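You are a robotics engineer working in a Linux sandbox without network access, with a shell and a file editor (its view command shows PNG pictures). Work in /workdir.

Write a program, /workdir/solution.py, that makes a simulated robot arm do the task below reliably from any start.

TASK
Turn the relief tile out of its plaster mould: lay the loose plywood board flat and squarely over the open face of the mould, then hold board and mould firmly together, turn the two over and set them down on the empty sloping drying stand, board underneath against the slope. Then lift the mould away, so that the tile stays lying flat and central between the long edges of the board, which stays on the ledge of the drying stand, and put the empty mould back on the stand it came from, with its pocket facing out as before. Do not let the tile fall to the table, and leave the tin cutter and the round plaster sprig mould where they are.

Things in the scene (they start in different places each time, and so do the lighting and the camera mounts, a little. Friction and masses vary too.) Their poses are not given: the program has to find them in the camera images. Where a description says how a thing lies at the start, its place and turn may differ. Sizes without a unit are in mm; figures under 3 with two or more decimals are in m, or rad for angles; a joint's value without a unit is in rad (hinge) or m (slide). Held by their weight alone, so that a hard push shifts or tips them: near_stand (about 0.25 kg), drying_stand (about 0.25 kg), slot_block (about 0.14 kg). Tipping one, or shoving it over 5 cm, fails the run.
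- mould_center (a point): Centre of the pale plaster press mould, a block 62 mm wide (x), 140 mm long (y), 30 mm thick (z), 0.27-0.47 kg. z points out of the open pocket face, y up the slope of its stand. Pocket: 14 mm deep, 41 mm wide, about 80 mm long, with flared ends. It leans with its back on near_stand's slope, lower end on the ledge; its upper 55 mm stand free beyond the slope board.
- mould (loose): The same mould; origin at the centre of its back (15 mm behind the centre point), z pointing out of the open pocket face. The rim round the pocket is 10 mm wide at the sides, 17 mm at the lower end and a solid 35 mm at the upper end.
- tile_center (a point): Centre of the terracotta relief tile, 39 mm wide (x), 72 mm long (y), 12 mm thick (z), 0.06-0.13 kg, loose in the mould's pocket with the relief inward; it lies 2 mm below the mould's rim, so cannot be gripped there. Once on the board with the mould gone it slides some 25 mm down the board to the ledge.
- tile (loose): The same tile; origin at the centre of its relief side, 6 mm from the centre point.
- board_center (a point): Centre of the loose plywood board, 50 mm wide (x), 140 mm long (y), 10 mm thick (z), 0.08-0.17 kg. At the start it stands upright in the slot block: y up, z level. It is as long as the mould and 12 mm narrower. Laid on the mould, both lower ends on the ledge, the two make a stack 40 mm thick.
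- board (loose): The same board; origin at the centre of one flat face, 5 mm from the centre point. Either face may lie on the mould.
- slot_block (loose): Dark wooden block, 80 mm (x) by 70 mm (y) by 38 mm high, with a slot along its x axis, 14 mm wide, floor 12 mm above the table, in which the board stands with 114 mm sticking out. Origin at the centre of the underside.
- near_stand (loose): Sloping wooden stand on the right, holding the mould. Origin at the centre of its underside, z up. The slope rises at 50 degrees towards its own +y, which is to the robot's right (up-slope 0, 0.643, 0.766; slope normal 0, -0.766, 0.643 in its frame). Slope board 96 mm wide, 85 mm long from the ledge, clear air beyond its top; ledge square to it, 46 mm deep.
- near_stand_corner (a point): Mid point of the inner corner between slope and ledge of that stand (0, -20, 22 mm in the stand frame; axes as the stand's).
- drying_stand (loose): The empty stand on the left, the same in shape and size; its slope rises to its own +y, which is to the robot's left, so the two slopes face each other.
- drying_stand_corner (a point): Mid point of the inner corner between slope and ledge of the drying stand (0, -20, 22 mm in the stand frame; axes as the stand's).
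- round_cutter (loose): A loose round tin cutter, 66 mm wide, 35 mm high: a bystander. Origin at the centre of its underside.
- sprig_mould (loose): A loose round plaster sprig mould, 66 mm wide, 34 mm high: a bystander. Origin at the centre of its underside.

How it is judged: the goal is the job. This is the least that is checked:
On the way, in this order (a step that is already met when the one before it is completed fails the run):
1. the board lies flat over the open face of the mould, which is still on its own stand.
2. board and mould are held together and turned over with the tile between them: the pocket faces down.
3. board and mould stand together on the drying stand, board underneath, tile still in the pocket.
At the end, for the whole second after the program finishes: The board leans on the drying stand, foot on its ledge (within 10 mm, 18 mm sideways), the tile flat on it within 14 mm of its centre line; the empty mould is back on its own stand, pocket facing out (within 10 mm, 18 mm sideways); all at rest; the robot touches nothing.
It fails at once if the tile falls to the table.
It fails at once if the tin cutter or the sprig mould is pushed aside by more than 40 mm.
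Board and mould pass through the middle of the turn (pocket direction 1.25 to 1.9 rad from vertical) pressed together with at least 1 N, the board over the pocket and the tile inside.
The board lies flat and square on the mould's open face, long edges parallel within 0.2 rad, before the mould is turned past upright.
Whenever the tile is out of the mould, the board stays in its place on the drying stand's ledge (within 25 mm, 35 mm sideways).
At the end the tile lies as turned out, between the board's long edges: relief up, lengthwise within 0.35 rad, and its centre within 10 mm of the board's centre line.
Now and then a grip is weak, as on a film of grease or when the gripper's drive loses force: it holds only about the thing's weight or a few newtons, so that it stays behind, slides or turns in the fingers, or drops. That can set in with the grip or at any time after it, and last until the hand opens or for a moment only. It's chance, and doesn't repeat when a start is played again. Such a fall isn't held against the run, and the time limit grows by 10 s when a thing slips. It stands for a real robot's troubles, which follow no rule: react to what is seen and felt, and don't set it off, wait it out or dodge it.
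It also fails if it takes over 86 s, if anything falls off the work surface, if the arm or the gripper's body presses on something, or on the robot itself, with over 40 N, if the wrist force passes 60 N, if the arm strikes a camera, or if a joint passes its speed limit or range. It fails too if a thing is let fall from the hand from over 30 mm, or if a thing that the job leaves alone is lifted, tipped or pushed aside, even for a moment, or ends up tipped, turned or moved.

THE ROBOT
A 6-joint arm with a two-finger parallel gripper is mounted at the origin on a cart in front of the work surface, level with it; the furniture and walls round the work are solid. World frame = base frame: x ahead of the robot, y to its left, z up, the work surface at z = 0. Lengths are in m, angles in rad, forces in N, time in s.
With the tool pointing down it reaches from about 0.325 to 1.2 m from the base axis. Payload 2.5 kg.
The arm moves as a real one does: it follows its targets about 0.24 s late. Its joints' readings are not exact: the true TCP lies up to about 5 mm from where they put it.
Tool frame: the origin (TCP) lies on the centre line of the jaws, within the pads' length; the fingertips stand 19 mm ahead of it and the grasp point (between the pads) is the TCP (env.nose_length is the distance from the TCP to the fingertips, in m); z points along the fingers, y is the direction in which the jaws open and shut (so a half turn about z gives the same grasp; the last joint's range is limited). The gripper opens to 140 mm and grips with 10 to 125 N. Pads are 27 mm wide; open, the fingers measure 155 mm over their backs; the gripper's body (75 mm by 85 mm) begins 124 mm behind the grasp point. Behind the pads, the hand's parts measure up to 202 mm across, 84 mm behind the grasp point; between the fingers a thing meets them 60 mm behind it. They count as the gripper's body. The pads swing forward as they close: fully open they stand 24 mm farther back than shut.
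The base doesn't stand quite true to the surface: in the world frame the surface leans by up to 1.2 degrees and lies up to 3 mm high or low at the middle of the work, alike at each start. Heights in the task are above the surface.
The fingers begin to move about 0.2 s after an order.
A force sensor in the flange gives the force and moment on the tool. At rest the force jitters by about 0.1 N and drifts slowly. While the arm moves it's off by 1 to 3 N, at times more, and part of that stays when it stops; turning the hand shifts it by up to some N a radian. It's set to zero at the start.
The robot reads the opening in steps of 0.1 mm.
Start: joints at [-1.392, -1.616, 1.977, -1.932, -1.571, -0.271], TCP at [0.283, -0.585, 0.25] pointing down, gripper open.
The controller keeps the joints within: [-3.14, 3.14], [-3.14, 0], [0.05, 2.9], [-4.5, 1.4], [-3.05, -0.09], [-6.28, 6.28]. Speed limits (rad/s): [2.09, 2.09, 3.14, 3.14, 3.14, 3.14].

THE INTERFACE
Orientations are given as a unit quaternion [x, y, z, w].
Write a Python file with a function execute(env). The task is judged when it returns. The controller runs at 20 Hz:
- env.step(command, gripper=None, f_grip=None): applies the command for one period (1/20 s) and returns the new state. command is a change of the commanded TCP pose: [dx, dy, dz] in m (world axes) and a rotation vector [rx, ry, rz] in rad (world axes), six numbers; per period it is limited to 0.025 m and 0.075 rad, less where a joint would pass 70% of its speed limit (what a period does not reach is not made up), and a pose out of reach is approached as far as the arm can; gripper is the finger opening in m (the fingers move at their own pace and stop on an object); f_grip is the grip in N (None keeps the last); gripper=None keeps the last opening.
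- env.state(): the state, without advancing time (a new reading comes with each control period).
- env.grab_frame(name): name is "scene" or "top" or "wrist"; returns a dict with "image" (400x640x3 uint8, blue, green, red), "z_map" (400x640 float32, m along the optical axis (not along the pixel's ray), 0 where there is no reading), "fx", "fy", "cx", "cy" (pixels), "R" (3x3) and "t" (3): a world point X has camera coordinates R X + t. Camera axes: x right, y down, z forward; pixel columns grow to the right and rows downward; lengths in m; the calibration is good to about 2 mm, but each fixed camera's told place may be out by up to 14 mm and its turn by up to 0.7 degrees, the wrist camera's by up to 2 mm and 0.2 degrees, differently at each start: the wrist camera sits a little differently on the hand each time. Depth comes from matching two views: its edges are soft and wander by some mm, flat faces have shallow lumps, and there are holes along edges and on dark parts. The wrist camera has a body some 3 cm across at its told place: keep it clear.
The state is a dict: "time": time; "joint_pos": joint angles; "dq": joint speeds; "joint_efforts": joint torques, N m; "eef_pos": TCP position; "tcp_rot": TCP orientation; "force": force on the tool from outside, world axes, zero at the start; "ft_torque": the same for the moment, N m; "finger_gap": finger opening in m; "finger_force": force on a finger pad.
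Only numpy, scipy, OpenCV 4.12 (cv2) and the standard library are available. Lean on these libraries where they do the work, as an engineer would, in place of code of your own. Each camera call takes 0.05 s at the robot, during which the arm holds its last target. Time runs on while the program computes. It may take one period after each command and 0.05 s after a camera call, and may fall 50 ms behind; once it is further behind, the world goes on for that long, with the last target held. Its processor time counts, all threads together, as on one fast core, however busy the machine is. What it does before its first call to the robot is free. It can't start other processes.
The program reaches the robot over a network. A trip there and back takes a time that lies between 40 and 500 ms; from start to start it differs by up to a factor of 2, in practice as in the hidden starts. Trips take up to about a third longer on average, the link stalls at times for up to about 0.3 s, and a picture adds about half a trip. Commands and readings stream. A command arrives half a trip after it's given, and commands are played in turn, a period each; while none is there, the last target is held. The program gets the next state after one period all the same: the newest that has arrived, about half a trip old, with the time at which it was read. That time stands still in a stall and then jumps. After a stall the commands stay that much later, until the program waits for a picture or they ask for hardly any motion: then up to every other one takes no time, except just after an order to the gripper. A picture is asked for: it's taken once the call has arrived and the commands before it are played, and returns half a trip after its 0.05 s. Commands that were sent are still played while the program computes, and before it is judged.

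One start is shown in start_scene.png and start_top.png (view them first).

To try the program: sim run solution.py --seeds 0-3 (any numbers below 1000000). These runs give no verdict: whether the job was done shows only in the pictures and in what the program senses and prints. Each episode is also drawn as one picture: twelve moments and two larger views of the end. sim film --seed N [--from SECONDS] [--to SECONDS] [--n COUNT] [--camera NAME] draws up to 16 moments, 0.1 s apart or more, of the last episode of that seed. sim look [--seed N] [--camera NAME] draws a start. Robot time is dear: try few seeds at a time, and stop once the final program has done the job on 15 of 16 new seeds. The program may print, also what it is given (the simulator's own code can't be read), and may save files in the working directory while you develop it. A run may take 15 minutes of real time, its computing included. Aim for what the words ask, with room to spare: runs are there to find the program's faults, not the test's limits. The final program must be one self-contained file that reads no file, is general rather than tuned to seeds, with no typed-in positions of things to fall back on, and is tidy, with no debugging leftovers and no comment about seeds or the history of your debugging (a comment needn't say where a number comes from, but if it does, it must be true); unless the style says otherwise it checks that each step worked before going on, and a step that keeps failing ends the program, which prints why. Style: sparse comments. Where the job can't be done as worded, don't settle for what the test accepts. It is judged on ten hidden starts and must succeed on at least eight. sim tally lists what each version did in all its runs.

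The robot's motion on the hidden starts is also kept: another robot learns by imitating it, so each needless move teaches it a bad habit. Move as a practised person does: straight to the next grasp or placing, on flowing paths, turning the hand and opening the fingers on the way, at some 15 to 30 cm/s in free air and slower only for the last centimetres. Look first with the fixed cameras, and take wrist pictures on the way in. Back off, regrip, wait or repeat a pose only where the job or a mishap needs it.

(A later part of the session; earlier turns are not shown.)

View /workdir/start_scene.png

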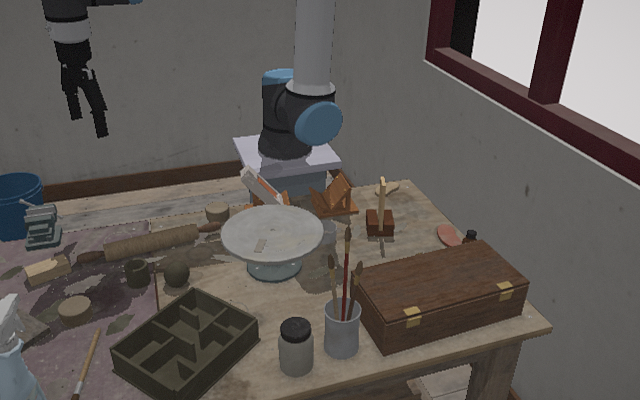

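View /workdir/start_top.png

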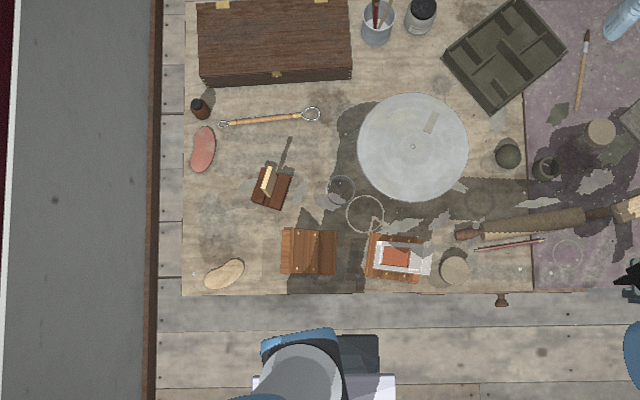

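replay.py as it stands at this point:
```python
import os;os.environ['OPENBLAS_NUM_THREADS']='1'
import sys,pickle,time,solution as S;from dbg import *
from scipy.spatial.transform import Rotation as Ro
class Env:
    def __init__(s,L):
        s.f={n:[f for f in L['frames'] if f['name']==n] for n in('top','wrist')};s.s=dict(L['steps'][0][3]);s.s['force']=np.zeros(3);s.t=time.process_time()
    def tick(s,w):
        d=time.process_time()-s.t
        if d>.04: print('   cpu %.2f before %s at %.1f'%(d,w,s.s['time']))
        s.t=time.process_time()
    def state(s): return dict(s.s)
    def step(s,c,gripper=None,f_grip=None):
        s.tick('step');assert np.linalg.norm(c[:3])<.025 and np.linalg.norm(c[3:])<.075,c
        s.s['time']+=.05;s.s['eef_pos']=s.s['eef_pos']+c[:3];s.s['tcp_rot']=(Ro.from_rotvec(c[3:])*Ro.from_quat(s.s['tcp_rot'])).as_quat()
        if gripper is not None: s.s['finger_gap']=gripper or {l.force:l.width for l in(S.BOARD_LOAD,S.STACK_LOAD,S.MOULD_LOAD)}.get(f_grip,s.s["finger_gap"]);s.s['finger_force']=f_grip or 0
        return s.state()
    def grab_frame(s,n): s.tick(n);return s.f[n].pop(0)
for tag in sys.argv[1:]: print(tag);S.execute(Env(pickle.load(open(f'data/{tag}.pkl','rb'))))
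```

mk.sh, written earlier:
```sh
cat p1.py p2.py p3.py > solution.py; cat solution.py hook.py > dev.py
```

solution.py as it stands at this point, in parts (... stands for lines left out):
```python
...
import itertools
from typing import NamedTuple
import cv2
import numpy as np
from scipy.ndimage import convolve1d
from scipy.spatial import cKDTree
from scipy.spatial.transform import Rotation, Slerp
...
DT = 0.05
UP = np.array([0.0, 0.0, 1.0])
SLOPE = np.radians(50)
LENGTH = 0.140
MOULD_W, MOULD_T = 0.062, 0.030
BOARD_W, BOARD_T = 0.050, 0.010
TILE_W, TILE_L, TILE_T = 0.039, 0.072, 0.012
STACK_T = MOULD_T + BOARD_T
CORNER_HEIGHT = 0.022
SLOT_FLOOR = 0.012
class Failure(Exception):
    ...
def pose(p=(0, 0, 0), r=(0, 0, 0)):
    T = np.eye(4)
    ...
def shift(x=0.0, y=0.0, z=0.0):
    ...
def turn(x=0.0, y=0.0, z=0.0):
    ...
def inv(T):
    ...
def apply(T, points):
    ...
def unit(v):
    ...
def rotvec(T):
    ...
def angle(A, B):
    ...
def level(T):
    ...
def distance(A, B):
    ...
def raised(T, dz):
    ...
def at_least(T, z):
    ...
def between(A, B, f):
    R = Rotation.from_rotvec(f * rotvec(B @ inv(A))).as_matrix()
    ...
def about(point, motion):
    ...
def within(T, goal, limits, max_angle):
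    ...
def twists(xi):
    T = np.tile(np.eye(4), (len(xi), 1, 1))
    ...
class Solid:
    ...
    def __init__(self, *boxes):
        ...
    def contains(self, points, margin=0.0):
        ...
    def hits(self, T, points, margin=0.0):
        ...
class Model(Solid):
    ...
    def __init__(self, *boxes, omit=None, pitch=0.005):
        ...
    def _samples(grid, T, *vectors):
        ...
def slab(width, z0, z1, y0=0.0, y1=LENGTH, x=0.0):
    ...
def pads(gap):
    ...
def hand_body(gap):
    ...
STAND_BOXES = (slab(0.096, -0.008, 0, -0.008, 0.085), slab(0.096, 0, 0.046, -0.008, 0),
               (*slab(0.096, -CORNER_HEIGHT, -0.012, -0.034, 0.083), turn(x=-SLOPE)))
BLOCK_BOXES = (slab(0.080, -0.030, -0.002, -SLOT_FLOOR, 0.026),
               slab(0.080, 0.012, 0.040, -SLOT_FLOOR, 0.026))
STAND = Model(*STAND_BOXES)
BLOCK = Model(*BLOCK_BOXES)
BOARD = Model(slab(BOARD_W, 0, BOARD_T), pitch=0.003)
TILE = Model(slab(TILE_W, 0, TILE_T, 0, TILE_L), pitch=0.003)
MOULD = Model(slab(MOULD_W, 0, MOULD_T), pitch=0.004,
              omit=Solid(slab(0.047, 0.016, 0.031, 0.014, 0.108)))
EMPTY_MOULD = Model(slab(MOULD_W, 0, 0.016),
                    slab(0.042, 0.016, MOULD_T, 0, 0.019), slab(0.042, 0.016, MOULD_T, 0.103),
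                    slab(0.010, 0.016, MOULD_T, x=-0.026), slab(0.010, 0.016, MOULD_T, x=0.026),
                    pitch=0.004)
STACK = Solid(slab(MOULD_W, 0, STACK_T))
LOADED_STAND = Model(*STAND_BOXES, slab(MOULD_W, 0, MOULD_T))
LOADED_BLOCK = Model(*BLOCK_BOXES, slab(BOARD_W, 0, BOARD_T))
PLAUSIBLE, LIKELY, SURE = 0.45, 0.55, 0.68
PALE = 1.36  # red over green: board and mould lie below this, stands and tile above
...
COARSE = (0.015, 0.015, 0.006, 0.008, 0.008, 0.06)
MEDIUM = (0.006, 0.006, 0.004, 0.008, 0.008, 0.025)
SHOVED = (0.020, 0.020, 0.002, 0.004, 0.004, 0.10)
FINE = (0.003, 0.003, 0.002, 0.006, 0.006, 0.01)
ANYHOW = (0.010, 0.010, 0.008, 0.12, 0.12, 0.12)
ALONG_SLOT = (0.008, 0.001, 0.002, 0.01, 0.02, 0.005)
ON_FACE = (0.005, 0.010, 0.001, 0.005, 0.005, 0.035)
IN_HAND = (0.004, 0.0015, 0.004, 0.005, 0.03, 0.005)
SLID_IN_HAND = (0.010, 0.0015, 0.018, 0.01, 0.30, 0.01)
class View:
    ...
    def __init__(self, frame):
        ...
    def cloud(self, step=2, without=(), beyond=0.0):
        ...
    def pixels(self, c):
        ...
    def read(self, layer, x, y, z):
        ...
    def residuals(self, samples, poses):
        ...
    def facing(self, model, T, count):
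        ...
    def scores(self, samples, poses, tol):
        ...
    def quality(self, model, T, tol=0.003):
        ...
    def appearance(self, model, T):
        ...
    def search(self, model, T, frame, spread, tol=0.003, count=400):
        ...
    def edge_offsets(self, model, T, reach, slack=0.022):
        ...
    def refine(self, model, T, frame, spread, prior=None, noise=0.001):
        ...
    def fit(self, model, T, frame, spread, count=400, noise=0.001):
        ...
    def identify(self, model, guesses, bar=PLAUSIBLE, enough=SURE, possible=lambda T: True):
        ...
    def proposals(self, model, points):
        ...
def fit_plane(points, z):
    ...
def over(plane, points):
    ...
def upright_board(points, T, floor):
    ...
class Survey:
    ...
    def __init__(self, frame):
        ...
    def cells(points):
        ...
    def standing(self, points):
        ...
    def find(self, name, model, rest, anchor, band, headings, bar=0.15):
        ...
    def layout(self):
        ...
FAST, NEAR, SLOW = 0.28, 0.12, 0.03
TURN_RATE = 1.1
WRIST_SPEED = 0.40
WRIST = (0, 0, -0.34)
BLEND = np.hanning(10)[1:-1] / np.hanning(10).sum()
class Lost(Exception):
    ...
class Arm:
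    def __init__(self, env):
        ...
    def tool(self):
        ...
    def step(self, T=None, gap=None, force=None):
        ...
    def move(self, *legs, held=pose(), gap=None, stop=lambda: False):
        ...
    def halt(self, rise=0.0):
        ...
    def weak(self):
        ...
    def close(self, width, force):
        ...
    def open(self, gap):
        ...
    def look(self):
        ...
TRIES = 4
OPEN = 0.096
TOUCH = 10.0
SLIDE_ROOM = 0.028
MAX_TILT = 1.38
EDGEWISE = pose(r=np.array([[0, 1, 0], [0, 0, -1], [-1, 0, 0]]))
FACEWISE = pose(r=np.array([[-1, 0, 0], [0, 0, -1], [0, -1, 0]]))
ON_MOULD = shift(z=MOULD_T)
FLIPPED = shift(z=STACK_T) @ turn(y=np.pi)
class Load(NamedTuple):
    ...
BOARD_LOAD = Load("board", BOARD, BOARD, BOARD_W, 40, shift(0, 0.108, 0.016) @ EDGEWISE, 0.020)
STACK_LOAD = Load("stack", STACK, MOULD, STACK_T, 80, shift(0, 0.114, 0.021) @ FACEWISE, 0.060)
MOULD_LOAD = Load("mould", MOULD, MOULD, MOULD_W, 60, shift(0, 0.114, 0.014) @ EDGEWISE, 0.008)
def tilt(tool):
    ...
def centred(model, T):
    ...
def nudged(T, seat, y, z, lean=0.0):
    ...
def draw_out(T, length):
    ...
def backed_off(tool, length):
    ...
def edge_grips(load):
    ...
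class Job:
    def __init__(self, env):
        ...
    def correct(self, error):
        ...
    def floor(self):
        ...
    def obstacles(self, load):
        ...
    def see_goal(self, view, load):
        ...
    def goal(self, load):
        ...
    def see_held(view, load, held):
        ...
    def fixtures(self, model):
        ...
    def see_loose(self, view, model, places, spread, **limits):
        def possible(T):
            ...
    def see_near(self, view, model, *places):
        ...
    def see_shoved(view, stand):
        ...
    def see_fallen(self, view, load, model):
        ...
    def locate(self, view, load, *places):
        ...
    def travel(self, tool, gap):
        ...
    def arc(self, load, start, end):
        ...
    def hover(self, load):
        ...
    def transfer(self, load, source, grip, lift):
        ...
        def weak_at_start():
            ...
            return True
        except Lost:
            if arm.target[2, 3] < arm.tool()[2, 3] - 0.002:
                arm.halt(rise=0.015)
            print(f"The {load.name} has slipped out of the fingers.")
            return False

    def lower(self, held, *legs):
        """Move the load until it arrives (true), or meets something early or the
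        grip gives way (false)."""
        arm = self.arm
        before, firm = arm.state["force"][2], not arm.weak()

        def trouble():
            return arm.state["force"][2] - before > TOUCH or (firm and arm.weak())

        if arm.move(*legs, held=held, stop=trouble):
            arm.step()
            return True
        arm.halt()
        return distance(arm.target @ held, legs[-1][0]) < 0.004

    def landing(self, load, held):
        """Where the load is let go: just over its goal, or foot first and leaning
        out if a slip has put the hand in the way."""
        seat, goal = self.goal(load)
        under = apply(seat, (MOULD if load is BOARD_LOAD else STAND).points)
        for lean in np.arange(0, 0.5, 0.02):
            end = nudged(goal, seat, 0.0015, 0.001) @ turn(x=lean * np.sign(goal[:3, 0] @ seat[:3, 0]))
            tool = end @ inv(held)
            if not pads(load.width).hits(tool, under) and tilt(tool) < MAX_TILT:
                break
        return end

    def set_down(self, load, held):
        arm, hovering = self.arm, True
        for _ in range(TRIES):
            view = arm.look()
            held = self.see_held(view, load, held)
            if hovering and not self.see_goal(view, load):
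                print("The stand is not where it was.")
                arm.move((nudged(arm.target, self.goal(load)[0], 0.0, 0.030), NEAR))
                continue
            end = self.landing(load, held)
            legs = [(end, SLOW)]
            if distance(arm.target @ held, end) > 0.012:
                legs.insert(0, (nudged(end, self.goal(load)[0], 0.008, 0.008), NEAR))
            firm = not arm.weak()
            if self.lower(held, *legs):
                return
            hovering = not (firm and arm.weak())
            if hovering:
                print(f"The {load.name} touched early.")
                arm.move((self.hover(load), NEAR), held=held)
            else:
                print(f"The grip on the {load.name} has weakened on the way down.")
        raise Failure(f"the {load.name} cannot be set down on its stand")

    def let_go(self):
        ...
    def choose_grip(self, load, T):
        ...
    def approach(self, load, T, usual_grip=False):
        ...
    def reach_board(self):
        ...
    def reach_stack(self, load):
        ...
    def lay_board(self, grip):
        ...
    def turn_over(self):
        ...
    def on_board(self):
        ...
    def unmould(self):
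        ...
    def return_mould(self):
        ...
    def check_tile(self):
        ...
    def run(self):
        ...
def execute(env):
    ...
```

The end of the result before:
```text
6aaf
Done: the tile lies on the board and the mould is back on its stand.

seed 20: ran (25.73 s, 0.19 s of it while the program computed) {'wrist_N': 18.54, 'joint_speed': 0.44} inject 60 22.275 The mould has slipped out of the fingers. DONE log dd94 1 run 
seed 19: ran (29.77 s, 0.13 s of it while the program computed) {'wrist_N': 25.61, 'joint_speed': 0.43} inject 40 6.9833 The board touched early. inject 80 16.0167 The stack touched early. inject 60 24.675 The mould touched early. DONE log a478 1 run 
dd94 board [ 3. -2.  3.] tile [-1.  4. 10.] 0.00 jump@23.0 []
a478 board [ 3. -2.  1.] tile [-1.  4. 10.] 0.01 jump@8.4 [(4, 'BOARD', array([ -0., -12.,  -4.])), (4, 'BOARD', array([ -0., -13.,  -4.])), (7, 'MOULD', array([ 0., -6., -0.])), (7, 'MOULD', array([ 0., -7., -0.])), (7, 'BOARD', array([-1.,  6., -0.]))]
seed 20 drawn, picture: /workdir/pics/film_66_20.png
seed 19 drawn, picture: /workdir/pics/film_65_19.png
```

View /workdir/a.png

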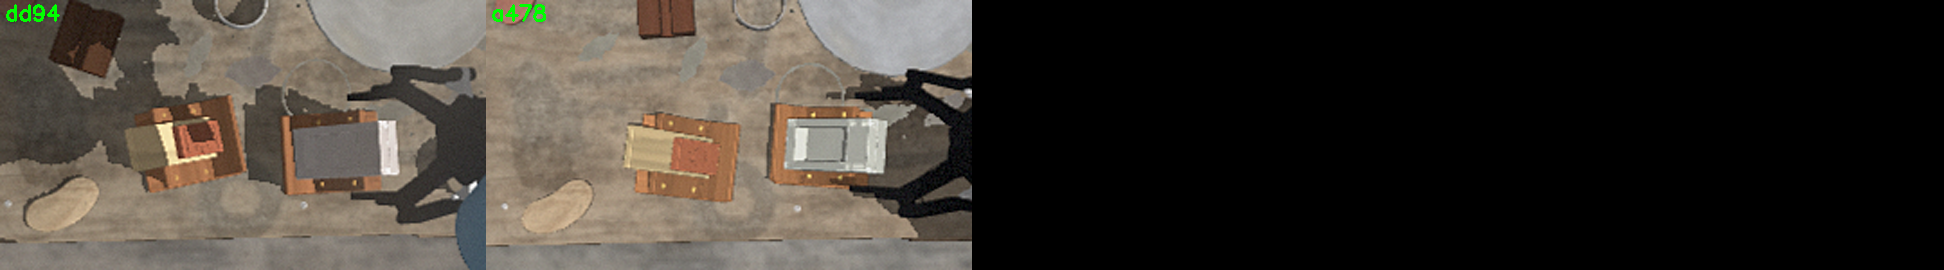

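```bash
cd /workdir; python3 - <<'E'
def rep(s,a,b):
    assert a in s,a
    return s.replace(a,b)
s=open('p3.py').read()
a=s.index("    def lower(");b=s.index("    def landing(")
s=s[:a]+'''    def lower(self, held, *legs):
        """Bring the load down; returns "arrived", "touched" (early) or "weakened"."""
        arm = self.arm
        before, firm = arm.state["force"][2], not arm.weak()

        def touching():
            return arm.state["force"][2] - before > TOUCH

        if arm.move(*legs, held=held, stop=lambda: touching() or (firm and arm.weak())):
            arm.step()
            return "arrived"
        outcome = "touched" if touching() else "weakened"
        arm.halt()
        return "arrived" if distance(arm.target @ held, legs[-1][0]) < 0.004 else outcome

'''+s[b:]
s=rep(s,'''            firm = not arm.weak()
            if self.lower(held, *legs):
                return
            hovering = not (firm and arm.weak())
''','''            outcome = self.lower(held, *legs)
            if outcome == "arrived":
                return
            hovering = outcome == "touched"
''')
open('p3.py','w').write(s)
E
sh mk.sh; python3 replay.py 6aaf 2>&1| grep -v cpu; sed -n '/^class Survey/,$p' solution.py | head -c 29000
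```

```bash
cd /workdir; sed -n '/^class Survey/,$p' solution.py | tail -c +29001; awk 'length>105' solution.py; sed -n '/^PLAUSIBLE/,/^class View/p' solution.py
```

```text
6aaf
Done: the tile lies on the board and the mould is back on its stand.
class Survey:
    """The top camera's picture, with heights taken over the work surface."""

    def __init__(self, frame):
        self.view = View(frame)
        points = self.view.cloud()
        reach = np.hypot(points[:, 0], points[:, 1])
        points = points[(reach > 0.3) & (reach < 0.85) & (abs(points[:, 2] - 0.1) < 0.16)]
        self.plane, flat = fit_plane(points, np.percentile(points[:, 2], 35))
        table = np.zeros((100, 100), np.float32)
        table[self.cells(flat)] = 1
        self.table = cv2.blur(table, (13, 13)) > 0.25
        self.points = self.standing(points)

    @staticmethod
    def cells(points):
        return tuple(np.clip((points[:, :2] + 1) / 0.02, 0, 99).astype(int).T)

    def standing(self, points):
        height = over(self.plane, points)
        return points[self.table[self.cells(points)] & (height > 0.010) & (height < 0.25)]

    def find(self, name, model, rest, anchor, band, headings, bar=0.15):
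        """Best pose of a model that stands as `rest` on the table, trying its
        point `anchor` at every spot whose height lies in `band`."""
        height = over(self.plane, self.points)
        spots = self.points[(height > band[0]) & (height < band[1]), :2]
        spots = np.unique(np.rint(spots / 0.008), axis=0) * 0.008
        if not len(spots):
            raise Failure(f"the top camera does not see the {name}")
        rest = shift(*-apply(rest, anchor)[:2]) @ rest
        upward = model.faces[model.faces[:, 1] @ rest[2, :3] > -0.1]
        poses = twists(np.array([[x, y, self.plane @ (x, y, 1), 0, 0, heading]
                                 for x, y in spots for heading in headings])) @ rest
        poses = poses[np.argsort(-self.view.scores(upward[:70], poses, 0.008))[:200]]
        T = poses[np.argmax(self.view.scores(upward[:600], poses, 0.005))]
        T = self.view.fit(model, T, level(T), (0.004, 0.004, 0.002, 0.004, 0.004, 0.08), 200, 0.002)
        if self.view.quality(model, T, 0.006) < bar:
            raise Failure(f"the top camera does not see the {name}")
        self.points = self.points[~model.contains(apply(inv(T), self.points), 0.020)]
        return T

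    def layout(self):
        """Poses of the near stand, the drying stand, the board and its block."""
        seat, turns = shift(z=CORNER_HEIGHT) @ turn(x=SLOPE), np.linspace(-0.5, 0.5, 7)
        near = self.find("mould", LOADED_STAND, seat, (0, LENGTH, MOULD_T), (0.132, 0.165),
                         np.pi + turns)
        drying = self.find("drying stand", STAND, seat, (0, 0.080, 0), (0.072, 0.092), turns)
        slot = shift(z=SLOT_FLOOR) @ turn(x=np.pi / 2)
        top = (0, LENGTH, BOARD_T / 2), (0.120, 0.170)
        points = self.points
        rough = self.find("board", LOADED_BLOCK, slot, *top, np.pi + np.linspace(-1.4, 1.4, 8), bar=0)
        self.points = points[np.linalg.norm(points[:, :2] - rough[:2, 3], axis=1) < 0.065]
        heading = rotvec(level(upright_board(self.view.cloud(1), rough, rough[2, 3] - SLOT_FLOOR)))[2]
        board = self.find("board", LOADED_BLOCK, slot, *top, heading + np.linspace(-0.2, 0.2, 5))
        return near, drying, board, self.view.fit(BLOCK, board, board, ALONG_SLOT, 200, 0.002)


# ------------------------------------------------------------------ motion

FAST, NEAR, SLOW = 0.28, 0.12, 0.03
TURN_RATE = 1.1
WRIST_SPEED = 0.40
WRIST = (0, 0, -0.34)
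BLEND = np.hanning(10)[1:-1] / np.hanning(10).sum()


class Lost(Exception):
    """The fingers have shut on nothing."""


class Arm:
    def __init__(self, env):
        self.env = env
        self.state = env.state()
        self.target = self.tool()
        self.camera = inv(self.target) @ View(env.grab_frame("wrist")).camera
        self.held_width = None
        self.grip_force = 0.0

    def tool(self):
        return pose(self.state["eef_pos"], Rotation.from_quat(self.state["tcp_rot"]).as_matrix())

    def step(self, T=None, gap=None, force=None):
        T = self.target if T is None else T
        command = np.r_[T[:3, 3] - self.target[:3, 3], rotvec(T @ inv(self.target))]
        self.state = self.env.step(command, gripper=gap, f_grip=force)
        self.target = T
        if self.held_width and self.state["finger_gap"] < self.held_width - 0.006:
            self.held_width = None
            raise Lost

    def move(self, *legs, held=pose(), gap=None, stop=lambda: False):
        """Blended path through (pose, speed) legs of the frame `held` in the tool.
        False if it was cut short by `stop`."""
        keys, times = [self.target @ held], [0.0]
        for T, speed in legs:
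            wrist = apply(T @ inv(held), WRIST) - apply(keys[-1] @ inv(held), WRIST)
            times.append(times[-1] + max(distance(T, keys[-1]) / speed,
                                         np.linalg.norm(wrist) / WRIST_SPEED,
                                         angle(keys[-1], T) / TURN_RATE, 0.01))
            keys.append(T)
        keys, pad = np.array(keys), len(BLEND) // 2
        t = np.clip(np.arange(1 - pad, np.ceil(times[-1] / DT) + pad + 1) * DT, 0, times[-1])
        p = np.column_stack([np.interp(t, times, keys[:, k, 3]) for k in range(3)])
        q = Slerp(times, Rotation.from_matrix(keys[:, :3, :3]))(t).as_quat()
        q[1:] *= np.cumprod(np.sign((q[1:] * q[:-1]).sum(1)))[:, None]
        p, q = (convolve1d(a, BLEND, axis=0, mode="nearest") for a in (p, q))
        for position, R in zip(p, Rotation.from_quat(q).as_matrix()):
            self.step(pose(position, R) @ inv(held), gap)
            gap = None
            if stop():
                return False
        return True

    def halt(self, rise=0.0):
        """Take back the part of a descent that the arm has not followed yet."""
        here = raised(self.tool(), rise)
        while (left := max(distance(self.target, here) / 0.018, angle(self.target, here) / 0.06)) > 1:
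            self.step(between(self.target, here, 1 / left))
        self.step(here)

    def weak(self):
        return self.state["finger_force"] < 0.6 * self.grip_force

    def close(self, width, force):
        """Grip; true if the fingers press firmly on something of that width."""
        self.grip_force = force
        self.step(gap=0.0, force=force)
        readings = []
        for _ in range(40):
            self.step()
            readings.append((self.state["time"], self.state["finger_gap"]))
            now, gap = readings[-1]
            earlier = [g for t, g in readings if t <= now - 0.09]
            if gap < width - 0.006:
                return False
            if gap < width + 0.006 and earlier and abs(earlier[-1] - gap) < 0.0004:
                self.held_width = width
                return not self.weak()
        return False

    def open(self, gap):
        self.held_width = None
        wanted = min(self.state["finger_gap"] + 0.015, gap - 0.002)
        self.step(gap=gap)
        for _ in range(60):
            if self.state["finger_gap"] >= wanted:
                return
            self.step()
        raise Failure("the fingers do not open")

    def look(self):
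        view = View(self.env.grab_frame("wrist"))
        view.tool = view.camera @ inv(self.camera)
        self.state = self.env.state()
        return view


# -------------------------------------------------------------------- task

TRIES = 4
OPEN = 0.096
TOUCH = 10.0
SLIDE_ROOM = 0.028
MAX_TILT = 1.38
EDGEWISE = pose(r=np.array([[0, 1, 0], [0, 0, -1], [-1, 0, 0]]))
FACEWISE = pose(r=np.array([[-1, 0, 0], [0, 0, -1], [0, -1, 0]]))
ON_MOULD = shift(z=MOULD_T)
FLIPPED = shift(z=STACK_T) @ turn(y=np.pi)


class Load(NamedTuple):
    name: str
    solid: Solid
    model: Model
    width: float
    force: float
    grip: np.ndarray
    put_back: float  # lifted less than this, it goes back for a new grip when the grip weakens


# The pads stop short of the board's lower face, so that they clear the mould's rim.
BOARD_LOAD = Load("board", BOARD, BOARD, BOARD_W, 40, shift(0, 0.108, 0.016) @ EDGEWISE, 0.020)
STACK_LOAD = Load("stack", STACK, MOULD, STACK_T, 80, shift(0, 0.114, 0.021) @ FACEWISE, 0.060)
MOULD_LOAD = Load("mould", MOULD, MOULD, MOULD_W, 60, shift(0, 0.114, 0.014) @ EDGEWISE, 0.008)


def tilt(tool):
    return np.arccos(np.clip(-tool[2, 2], -1, 1))


def centred(model, T):
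    return T @ shift(*model.middle)


def nudged(T, seat, y, z, lean=0.0):
    """T moved up the slope of a seat, out from it, and leant away from it."""
    return seat @ shift(0, y, z) @ turn(x=lean) @ inv(seat) @ T


def draw_out(T, length):
    """Lifting legs: lengthwise for a thing that stands or leans, otherwise upwards."""
    way = unit(T[:3, 1] + 0.35 * UP) if T[2, 1] > 0.6 else UP
    return [(shift(*(length * way)) @ T, NEAR)]


def backed_off(tool, length):
    """The tool withdrawn as steeply as its fingers can slide past what is between them."""
    return shift(*(length * unit(UP - tool[2, 1] * tool[:3, 1]))) @ tool


def edge_grips(load):
    """Grips across the width, with the hand swung ever further from the usual one."""
    yield load.grip, 0.0
    margin = 0.0025 if load is BOARD_LOAD else 0.008
    swings = [(90, 0.070), (90, 0.100), (90, 0.045), (65, 0.085), (65, 0.115), (40, 0.090),
              (40, 0.120), (20, 0.115), (115, 0.070)]
    if load is MOULD_LOAD:
        swings += [(-25, 0.120), (-38, 0.120)]
    for (degrees, y), side in itertools.product(swings, (0, np.pi)):
        G = shift(y=y) @ turn(x=np.radians(degrees)) @ EDGEWISE @ turn(z=side)
        z = apply(G, pads(load.width).corners)[:, 2]
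        dz = margin - z.min() if degrees > 0 else MOULD_T - margin - z.max()
        yield shift(z=dz) @ G, 1.0 + 8 * abs(y - LENGTH / 2) + 0.3 * abs(degrees - 90) / 25


class Job:
    def __init__(self, env):
        self.env = env
        self.arm = Arm(env)
        self.survey = survey = Survey(env.grab_frame("top"))
        self.near, self.drying, self.board, self.block = survey.layout()
        self.top_error = pose()
        self.clutter = survey.standing(survey.view.cloud(without=[
            (MOULD, self.near), (STAND, self.near), (STAND, self.drying), (BOARD, self.board)]))
        self.correct(shift(z=-survey.plane @ (*self.board[:2, 3], 1)))

    def correct(self, error):
        self.near, self.drying, self.board, self.block = (
            error @ T for T in (self.near, self.drying, self.board, self.block))
        self.mould = self.near
        self.top_error = error @ self.top_error
        self.clutter = apply(error, self.clutter)

    def floor(self):
        return self.near[2, 3] - CORNER_HEIGHT

    def obstacles(self, load):
        points = [self.clutter, apply(self.near, STAND.points), apply(self.drying, STAND.points)]
        if load is BOARD_LOAD:
            points.append(apply(self.mould, MOULD.points))
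        if load is MOULD_LOAD:
            points += [apply(self.drying, BOARD.points),
                       apply(self.drying @ shift(z=BOARD_T), TILE.points)]
        return np.vstack(points)

    # Seeing

    def see_goal(self, view, load):
        """Update the place where the load goes; false if it is not confirmed."""
        T = self.drying if load is STACK_LOAD else self.near
        T = view.identify(LOADED_STAND if load is BOARD_LOAD else STAND,
                          [(T, level(T), spread) for spread in (MEDIUM, SHOVED, COARSE)],
                          bar=0.25, enough=LIKELY)
        if T is None:
            return False
        if load is STACK_LOAD:
            self.drying = T
        else:
            self.near = T
        if load is BOARD_LOAD:
            self.mould = view.fit(MOULD, T, T, FINE, 200)
        return True

    def goal(self, load):
        if load is STACK_LOAD:
            return self.drying, self.drying @ FLIPPED
        if load is MOULD_LOAD:
            return self.near, self.near
        return self.mould, self.mould @ ON_MOULD

    @staticmethod
    def see_held(view, load, held):
        """The load's pose in the tool frame."""
        T = view.identify(load.model, [(view.tool @ held, view.tool, spread)
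                                       for spread in (IN_HAND, SLID_IN_HAND)], enough=1)
        if T is None:
            return held
        if load is STACK_LOAD:
            board = view.fit(BOARD, T @ ON_MOULD, centred(BOARD, T @ ON_MOULD), ON_FACE)
            T = T @ shift(y=min(0.0, (inv(T) @ board)[1, 3]))
        return inv(view.tool) @ T

    def fixtures(self, model):
        """The (solid, pose) pairs that a loose board or mould cannot be inside."""
        return [(STAND, self.near), (STAND, self.drying)] + [(MOULD, self.mould)] * (model is BOARD)

    def see_loose(self, view, model, places, spread, **limits):
        def possible(T):
            points = apply(T, model.points[::10])
            sunk = sum(solid.hits(at, points, -0.002) for solid, at in self.fixtures(model))
            sunk += np.count_nonzero(points[:, 2] < self.floor() - 0.006)
            share, redness = view.appearance(model, T)
            expected = any(within(T, place, (0.006, 0.008, 0.005), 0.06) for place in places)
            return sunk < 0.12 * len(points) and redness < PALE and share > (0.08 if expected else 0.35)

        guesses = [(T, centred(model, T), spread) for T in places]
        return view.identify(model, guesses, possible=possible, **limits)

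    def see_near(self, view, model, *places):
        T = self.see_loose(view, model, places, FINE, bar=LIKELY, enough=LIKELY)
        return self.see_loose(view, model, places, ANYHOW) if T is None else T

    @staticmethod
    def see_shoved(view, stand):
        guesses = [(about(stand[:3, 3], turn(z=a)) @ stand, level(stand), SHOVED)
                   for a in (0, -0.25, 0.25, -0.5, 0.5)]
        seen = view.identify(STAND, guesses, enough=LIKELY)
        return stand if seen is None else seen

    def see_fallen(self, view, load, model):
        points = view.cloud(3, beyond=0.24)
        points = points[np.linalg.norm(points - between(self.near, self.drying, 0.5)[:3, 3], axis=1) < 0.4]
        points = points[over(fit_plane(points, self.floor())[0], points) > 0.005]
        for solid, T in self.fixtures(model):
            points = points[~solid.contains(apply(inv(T), points), 0.004)]
        points = points[cKDTree(self.obstacles(load)).query(points, distance_upper_bound=0.005)[0] > 1]
        if len(points) < 50:
            return None
        return self.see_loose(view, model, view.proposals(model, points), ANYHOW, bar=SURE, enough=1)

    def locate(self, view, load, *places):
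        """Find the load at one of the places, or else wherever it has fallen."""
        model = EMPTY_MOULD if load is MOULD_LOAD else load.model
        middle = between(self.near, self.drying, 0.5)[:3, 3]
        for lookout in (middle - (0.04, 0, 0), middle + (0.09, 0, 0), None):
            T = self.see_near(view, model, *places)
            if T is None and load is not STACK_LOAD:
                T = self.see_fallen(view, load, model)
            if T is not None:
                return T
            if lookout is not None:
                self.travel(pose((*lookout[:2], 0.27), (np.pi, 0, 0)), gap=0.140)
                view = self.arm.look()
                self.near, self.drying = (self.see_shoved(view, T) for T in (self.near, self.drying))
        raise Failure(f"the {load.name} has fallen where it cannot be made out")

    # Moving

    def travel(self, tool, gap):
        """Take the empty hand clear of whatever it is round, and over to a pose."""
        start, legs = self.arm.target, []
        if distance(start, tool) > 0.07 or angle(start, tool) > 0.6:
            if start[2, 3] < 0.17:
                start = backed_off(start, 0.05)
                legs.append((start, FAST))
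            legs += [(at_least(between(start, tool, f), 0.19), FAST) for f in (0.2, 0.8)]
        self.arm.move(*legs, (tool, FAST), gap=gap)

    def arc(self, load, start, end):
        """Legs of the lowest arc that carries the load clear of everything."""
        points = self.obstacles(load)
        reach = distance(start, end) / 2 + 0.17
        points = points[np.linalg.norm(points - between(start, end, 0.5)[:3, 3], axis=1) < reach]
        points = points[::1 + len(points) // 5000]
        low, high, _ = load.solid.boxes[0]
        swept = Solid((low - 0.012 - (0, SLIDE_ROOM, 0), high + 0.012))
        for T in (start, end):
            points = points[~swept.contains(apply(inv(T), points), 0.004)]
        best = None
        for height in (start[2, 3] + end[2, 3]) / 2 + np.arange(0.015, 0.13, 0.015):
            keys = [start, *(at_least(between(start, end, f), height - sag)
                             for f, sag in ((0.12, 0.012), (0.5, 0), (0.88, 0.012))), end]
            hits = sum(swept.hits(between(A, B, f), points)
                       for A, B in zip(keys, keys[1:]) for f in (0.0, 0.33, 0.67))
            if best is None or hits < best[0]:
                best = hits, keys[1:]
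            if not hits:
                break
        return [(T, FAST) for T in best[1]]

    def hover(self, load):
        seat, goal = self.goal(load)
        return nudged(goal, seat, 0.032, 0.042, lean=0.2)

    def transfer(self, load, source, grip, lift):
        """Grip the load, carry it over and set it down. After a mishap it ends
        early and returns false."""
        arm, held = self.arm, inv(grip)
        gripped_at = arm.target

        def weak_at_start():
            return arm.weak() and distance(arm.tool(), gripped_at) < load.put_back

        arc = self.arc(load, lift[-1][0], self.hover(load))
        try:
            if not arm.close(load.width, load.force):
                print(f"No firm grip on the {load.name}.")
                return False
            if not arm.move(*lift, *arc, held=held, stop=weak_at_start):
                print(f"The grip on the {load.name} has weakened.")
                held = self.see_held(arm.look(), load, held)
                if distance(arm.target @ held, source) < load.put_back:
                    self.lower(held, (raised(source, 0.002), 2 * SLOW))
                    return False
                arm.move(lift[-1], *arc, held=held)
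            self.set_down(load, held)
            return True
        except Lost:
            if arm.target[2, 3] < arm.tool()[2, 3] - 0.002:
                arm.halt(rise=0.015)
            print(f"The {load.name} has slipped out of the fingers.")
            return False

    def lower(self, held, *legs):
        """Bring the load down; returns "arrived", "touched" (early) or "weakened"."""
        arm = self.arm
        before, firm = arm.state["force"][2], not arm.weak()

        def touching():
            return arm.state["force"][2] - before > TOUCH

        if arm.move(*legs, held=held, stop=lambda: touching() or (firm and arm.weak())):
            arm.step()
            return "arrived"
        outcome = "touched" if touching() else "weakened"
        arm.halt()
        return "arrived" if distance(arm.target @ held, legs[-1][0]) < 0.004 else outcome

    def landing(self, load, held):
        """Where the load is let go: just over its goal, or foot first and leaning
        out if a slip has put the hand in the way."""
        seat, goal = self.goal(load)
        under = apply(seat, (MOULD if load is BOARD_LOAD else STAND).points)
        for lean in np.arange(0, 0.5, 0.02):
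            end = nudged(goal, seat, 0.0015, 0.001) @ turn(x=lean * np.sign(goal[:3, 0] @ seat[:3, 0]))
            tool = end @ inv(held)
            if not pads(load.width).hits(tool, under) and tilt(tool) < MAX_TILT:
                break
        return end

    def set_down(self, load, held):
        arm, hovering = self.arm, True
        for _ in range(TRIES):
            view = arm.look()
            held = self.see_held(view, load, held)
            if hovering and not self.see_goal(view, load):
                print("The stand is not where it was.")
                arm.move((nudged(arm.target, self.goal(load)[0], 0.0, 0.030), NEAR))
                continue
            end = self.landing(load, held)
            legs = [(end, SLOW)]
            if distance(arm.target @ held, end) > 0.012:
                legs.insert(0, (nudged(end, self.goal(load)[0], 0.008, 0.008), NEAR))
            outcome = self.lower(held, *legs)
            if outcome == "arrived":
                return
            hovering = outcome == "touched"
            if hovering:
                print(f"The {load.name} touched early.")
                arm.move((self.hover(load), NEAR), held=held)
            else:
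                print(f"The grip on the {load.name} has weakened on the way down.")
        raise Failure(f"the {load.name} cannot be set down on its stand")

    def let_go(self):
        self.arm.open(OPEN)
        return self.arm.look()

    def choose_grip(self, load, T):
        """A free grip on the load as it lies now that also suits its goal."""
        view = self.arm.look()
        others = self.obstacles(load)
        seen = np.vstack([others, view.cloud(3, [(load.solid, T)], beyond=0.24)])
        seen = seen[np.linalg.norm(seen - T[:3, 3], axis=1) < 0.5]
        flips = [turn(), turn(z=np.pi)]
        if load is BOARD_LOAD:
            flips += [turn(x=np.pi), turn(y=np.pi)]
        options = []
        for (grip, cost), flip in itertools.product(edge_grips(load), flips):
            lying = T @ about(load.model.middle, flip)
            pick, place = lying @ grip, self.goal(load)[1] @ grip
            cost += 0.2 * (angle(self.arm.target, pick) + angle(pick, place)) + tilt(pick)
            if load is MOULD_LOAD and flip is not flips[0] and T[2, 2] > -0.9:
                cost += 5
            if tilt(pick) < 1.0 and tilt(place) < MAX_TILT and \
                    min(np.hypot(*apply(P, WRIST)[:2]) for P in (pick, place)) > 0.36:
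                options.append((cost, lying, grip))
        fingers, body = pads(load.width + 0.020), hand_body(load.width + 0.020)
        for _, lying, grip in sorted(options, key=lambda option: option[0]):
            pick, place = lying @ grip, self.goal(load)[1] @ grip
            if all(fingers.hits(P, points, -0.0005) + body.hits(P, points, 0.006) < 4
                   and apply(P, body.corners)[:, 2].min() > self.floor() + 0.008
                   for P, points in ((pick, seen), (backed_off(pick, 0.035), seen), (place, others))):
                return lying, grip
        raise Failure(f"the {load.name} lies where the hand cannot take it")

    def approach(self, load, T, usual_grip=False):
        """Bring the hand round a load that has to be taken again; returns pose and grip."""
        arm = self.arm
        if within(arm.target, T @ load.grip, (0.02, 0.012, 0.05), 0.3):
            arm.move((T @ load.grip, NEAR))
            return T, load.grip
        for _ in range(TRIES):
            T, grip = (T, load.grip) if usual_grip else self.choose_grip(load, T)
            self.travel(backed_off(T @ grip, 0.07), gap=load.width + 0.020)
            view = arm.look()
            if load is MOULD_LOAD and T[2, 2] > 0.5:
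                end_for_end = T @ about(MOULD.middle, turn(z=np.pi))
                seen = self.see_loose(view, EMPTY_MOULD, (T, end_for_end), ANYHOW, enough=1)
            else:
                seen = self.see_near(view, load.model, T)
            if seen is not None and within(seen, T, (0.015, 0.020, 0.010), 0.2):
                arm.move((backed_off(seen @ grip, 0.055), NEAR),
                         (backed_off(seen @ grip, 0.012), NEAR), (seen @ grip, 2 * SLOW))
                return seen, grip
            T = self.locate(view, load, T) if seen is None else seen
        raise Failure(f"the {load.name} cannot be made out well enough to take it")

    # The steps

    def reach_board(self):
        arm, grip = self.arm, BOARD_LOAD.grip
        guess = self.board
        for _ in range(TRIES):
            arm.move((raised(guess @ shift(z=-0.035) @ grip, 0.095), FAST), gap=0.085)
            view = arm.look()
            aimed, guess = guess, upright_board(view.cloud(), guess, self.floor())
            board = view.identify(BOARD, [(guess, level(guess), spread) for spread in (MEDIUM, COARSE)])
            if board is not None and angle(board, aimed) < 0.6:
                break
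        else:
            raise Failure("the wrist camera does not see the board in its slot")
        block = view.identify(BLOCK, [(board, board, ALONG_SLOT)])
        seen, told = (board, self.board) if block is None else (block, self.block)
        self.correct(shift(*(seen - told)[:3, 3]))
        self.board = board
        arm.move((raised(board @ grip, 0.055), FAST), (raised(board @ grip, 0.025), FAST),
                 (board @ grip, NEAR))

    def reach_stack(self, load):
        """Change to the next grip. Fingers that are still round the stack's free
        end just centre on it and twist."""
        arm, tool = self.arm, self.mould @ load.grip
        if distance(arm.target, tool) < 0.045 and arm.target[:3, 2] @ tool[:3, 2] > 0.96:
            centring = pose(tool[:3, 3], between(arm.target, tool, 0.25)[:3, :3])
            arm.move((centring, NEAR), (tool, NEAR))
        else:
            self.mould, _ = self.approach(load, self.mould, usual_grip=True)

    def lay_board(self, grip):
        """Lay the gripped board on the mould and bring the hand round the two."""
        for _ in range(TRIES):
            self.transfer(BOARD_LOAD, self.board, grip, draw_out(self.board, 0.050))
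            view = self.let_go()
            mould = self.see_near(view, MOULD, self.mould)
            self.mould = self.mould if mould is None else mould
            self.board = self.locate(view, BOARD_LOAD, self.mould @ ON_MOULD, self.board)
            if within(self.board, self.mould @ ON_MOULD, (0.005, 0.008, 0.004), 0.06):
                self.reach_stack(STACK_LOAD)
                return
            self.board, grip = self.approach(BOARD_LOAD, self.board)
        raise Failure("the board will not lie squarely on the mould")

    def turn_over(self):
        for _ in range(TRIES):
            carried = self.transfer(STACK_LOAD, self.mould, STACK_LOAD.grip, draw_out(self.mould, 0.040))
            view = self.let_go()
            self.mould = self.locate(view, STACK_LOAD, self.drying @ FLIPPED, self.mould)
            covering = self.mould @ ON_MOULD
            board = self.see_near(view, BOARD, covering)
            if board is None:
                board = covering if carried else self.locate(view, BOARD_LOAD, covering)
            self.board = board
            together = within(board, covering, (0.012, 0.020, 0.008), 0.15)
            if together and within(self.mould, self.drying @ FLIPPED, (0.012, 0.006, 0.005), 0.1):
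                self.reach_stack(MOULD_LOAD)
                return
            if together:
                self.mould, _ = self.approach(STACK_LOAD, self.mould, usual_grip=True)
            elif within(self.mould, self.near, (0.020, 0.008, 0.008), 0.15):
                self.board, grip = self.approach(BOARD_LOAD, board)
                self.lay_board(grip)
            else:
                raise Failure("board and mould have come apart")
        raise Failure("the stack will not stand on the drying stand")

    def on_board(self):
        return within(self.mould, self.drying @ FLIPPED, (0.02, 0.02, 0.02), 0.3)

    def unmould(self):
        """Legs that centre the mould on the board and lift it squarely off. Any
        drift up the slope would carry the tile along on the pocket's end wall."""
        start = self.mould @ shift(x=np.clip((inv(self.mould) @ self.board)[0, 3], -0.012, 0.012))
        return [(start @ shift(0, 0.004, -0.002), SLOW), (start @ shift(0, 0.002, -0.026), SLOW),
                (start @ shift(0, 0.002, -0.048), 2 * SLOW)]

    def return_mould(self):
        grip = MOULD_LOAD.grip
        for _ in range(TRIES):
            lift = self.unmould() if self.on_board() else draw_out(self.mould, 0.040)
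            self.transfer(MOULD_LOAD, self.mould, grip, lift)
            self.mould = self.locate(self.let_go(), MOULD_LOAD, self.near, self.mould)
            if within(self.mould, self.near, (0.010, 0.005, 0.005), 0.1):
                return
            self.mould, grip = self.approach(MOULD_LOAD, self.mould, usual_grip=self.on_board())
        raise Failure("the mould will not go back on its stand")

    def check_tile(self):
        view = View(self.env.grab_frame("top"))
        seat = inv(self.top_error) @ self.drying
        seat = view.fit(STAND, seat, level(seat), MEDIUM, noise=0.002)
        board = view.fit(BOARD, seat, seat, (0.006, 0.003, 0.001, 0.005, 0.005, 0.03), noise=0.002)
        T = board @ shift(z=BOARD_T)
        tile = view.fit(TILE, T, T, (0.008, 0.005, 0.001, 0.005, 0.005, 0.08), noise=0.002)
        if not within(board, seat, (0.018, 0.010, 0.010), 0.2):
            raise Failure("the board has left its place on the drying stand")
        if not wit
```

```text
hin(tile, T, (0.010, 0.030, 0.006), 0.3) or view.appearance(TILE, tile)[1] < PALE:
            raise Failure("the tile does not lie centrally on the board")

    def run(self):
        self.reach_board()
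        self.lay_board(BOARD_LOAD.grip)
        self.turn_over()
        self.return_mould()
        self.arm.move((backed_off(self.arm.target, 0.07), FAST))
        self.check_tile()


def execute(env):
    try:
        Job(env).run()
        print("Done: the tile lies on the board and the mould is back on its stand.")
    except Failure as reason:
        print(f"Stopped: {reason}.")
        points = points[np.linalg.norm(points - between(self.near, self.drying, 0.5)[:3, 3], axis=1) < 0.4]
PLAUSIBLE, LIKELY, SURE = 0.45, 0.55, 0.68
PALE = 1.36  # red over green: board and mould lie below this, stands and tile above

# How far a pose may be out: standard deviations in x, y, z and about x, y, z.
COARSE = (0.015, 0.015, 0.006, 0.008, 0.008, 0.06)
MEDIUM = (0.006, 0.006, 0.004, 0.008, 0.008, 0.025)
SHOVED = (0.020, 0.020, 0.002, 0.004, 0.004, 0.10)
FINE = (0.003, 0.003, 0.002, 0.006, 0.006, 0.01)
ANYHOW = (0.010, 0.010, 0.008, 0.12, 0.12, 0.12)
ALONG_SLOT = (0.008, 0.001, 0.002, 0.01, 0.02, 0.005)
ON_FACE = (0.005, 0.010, 0.001, 0.005, 0.005, 0.035)
IN_HAND = (0.004, 0.0015, 0.004, 0.005, 0.03, 0.005)
SLID_IN_HAND = (0.010, 0.0015, 0.018, 0.01, 0.30, 0.01)


class View:
```

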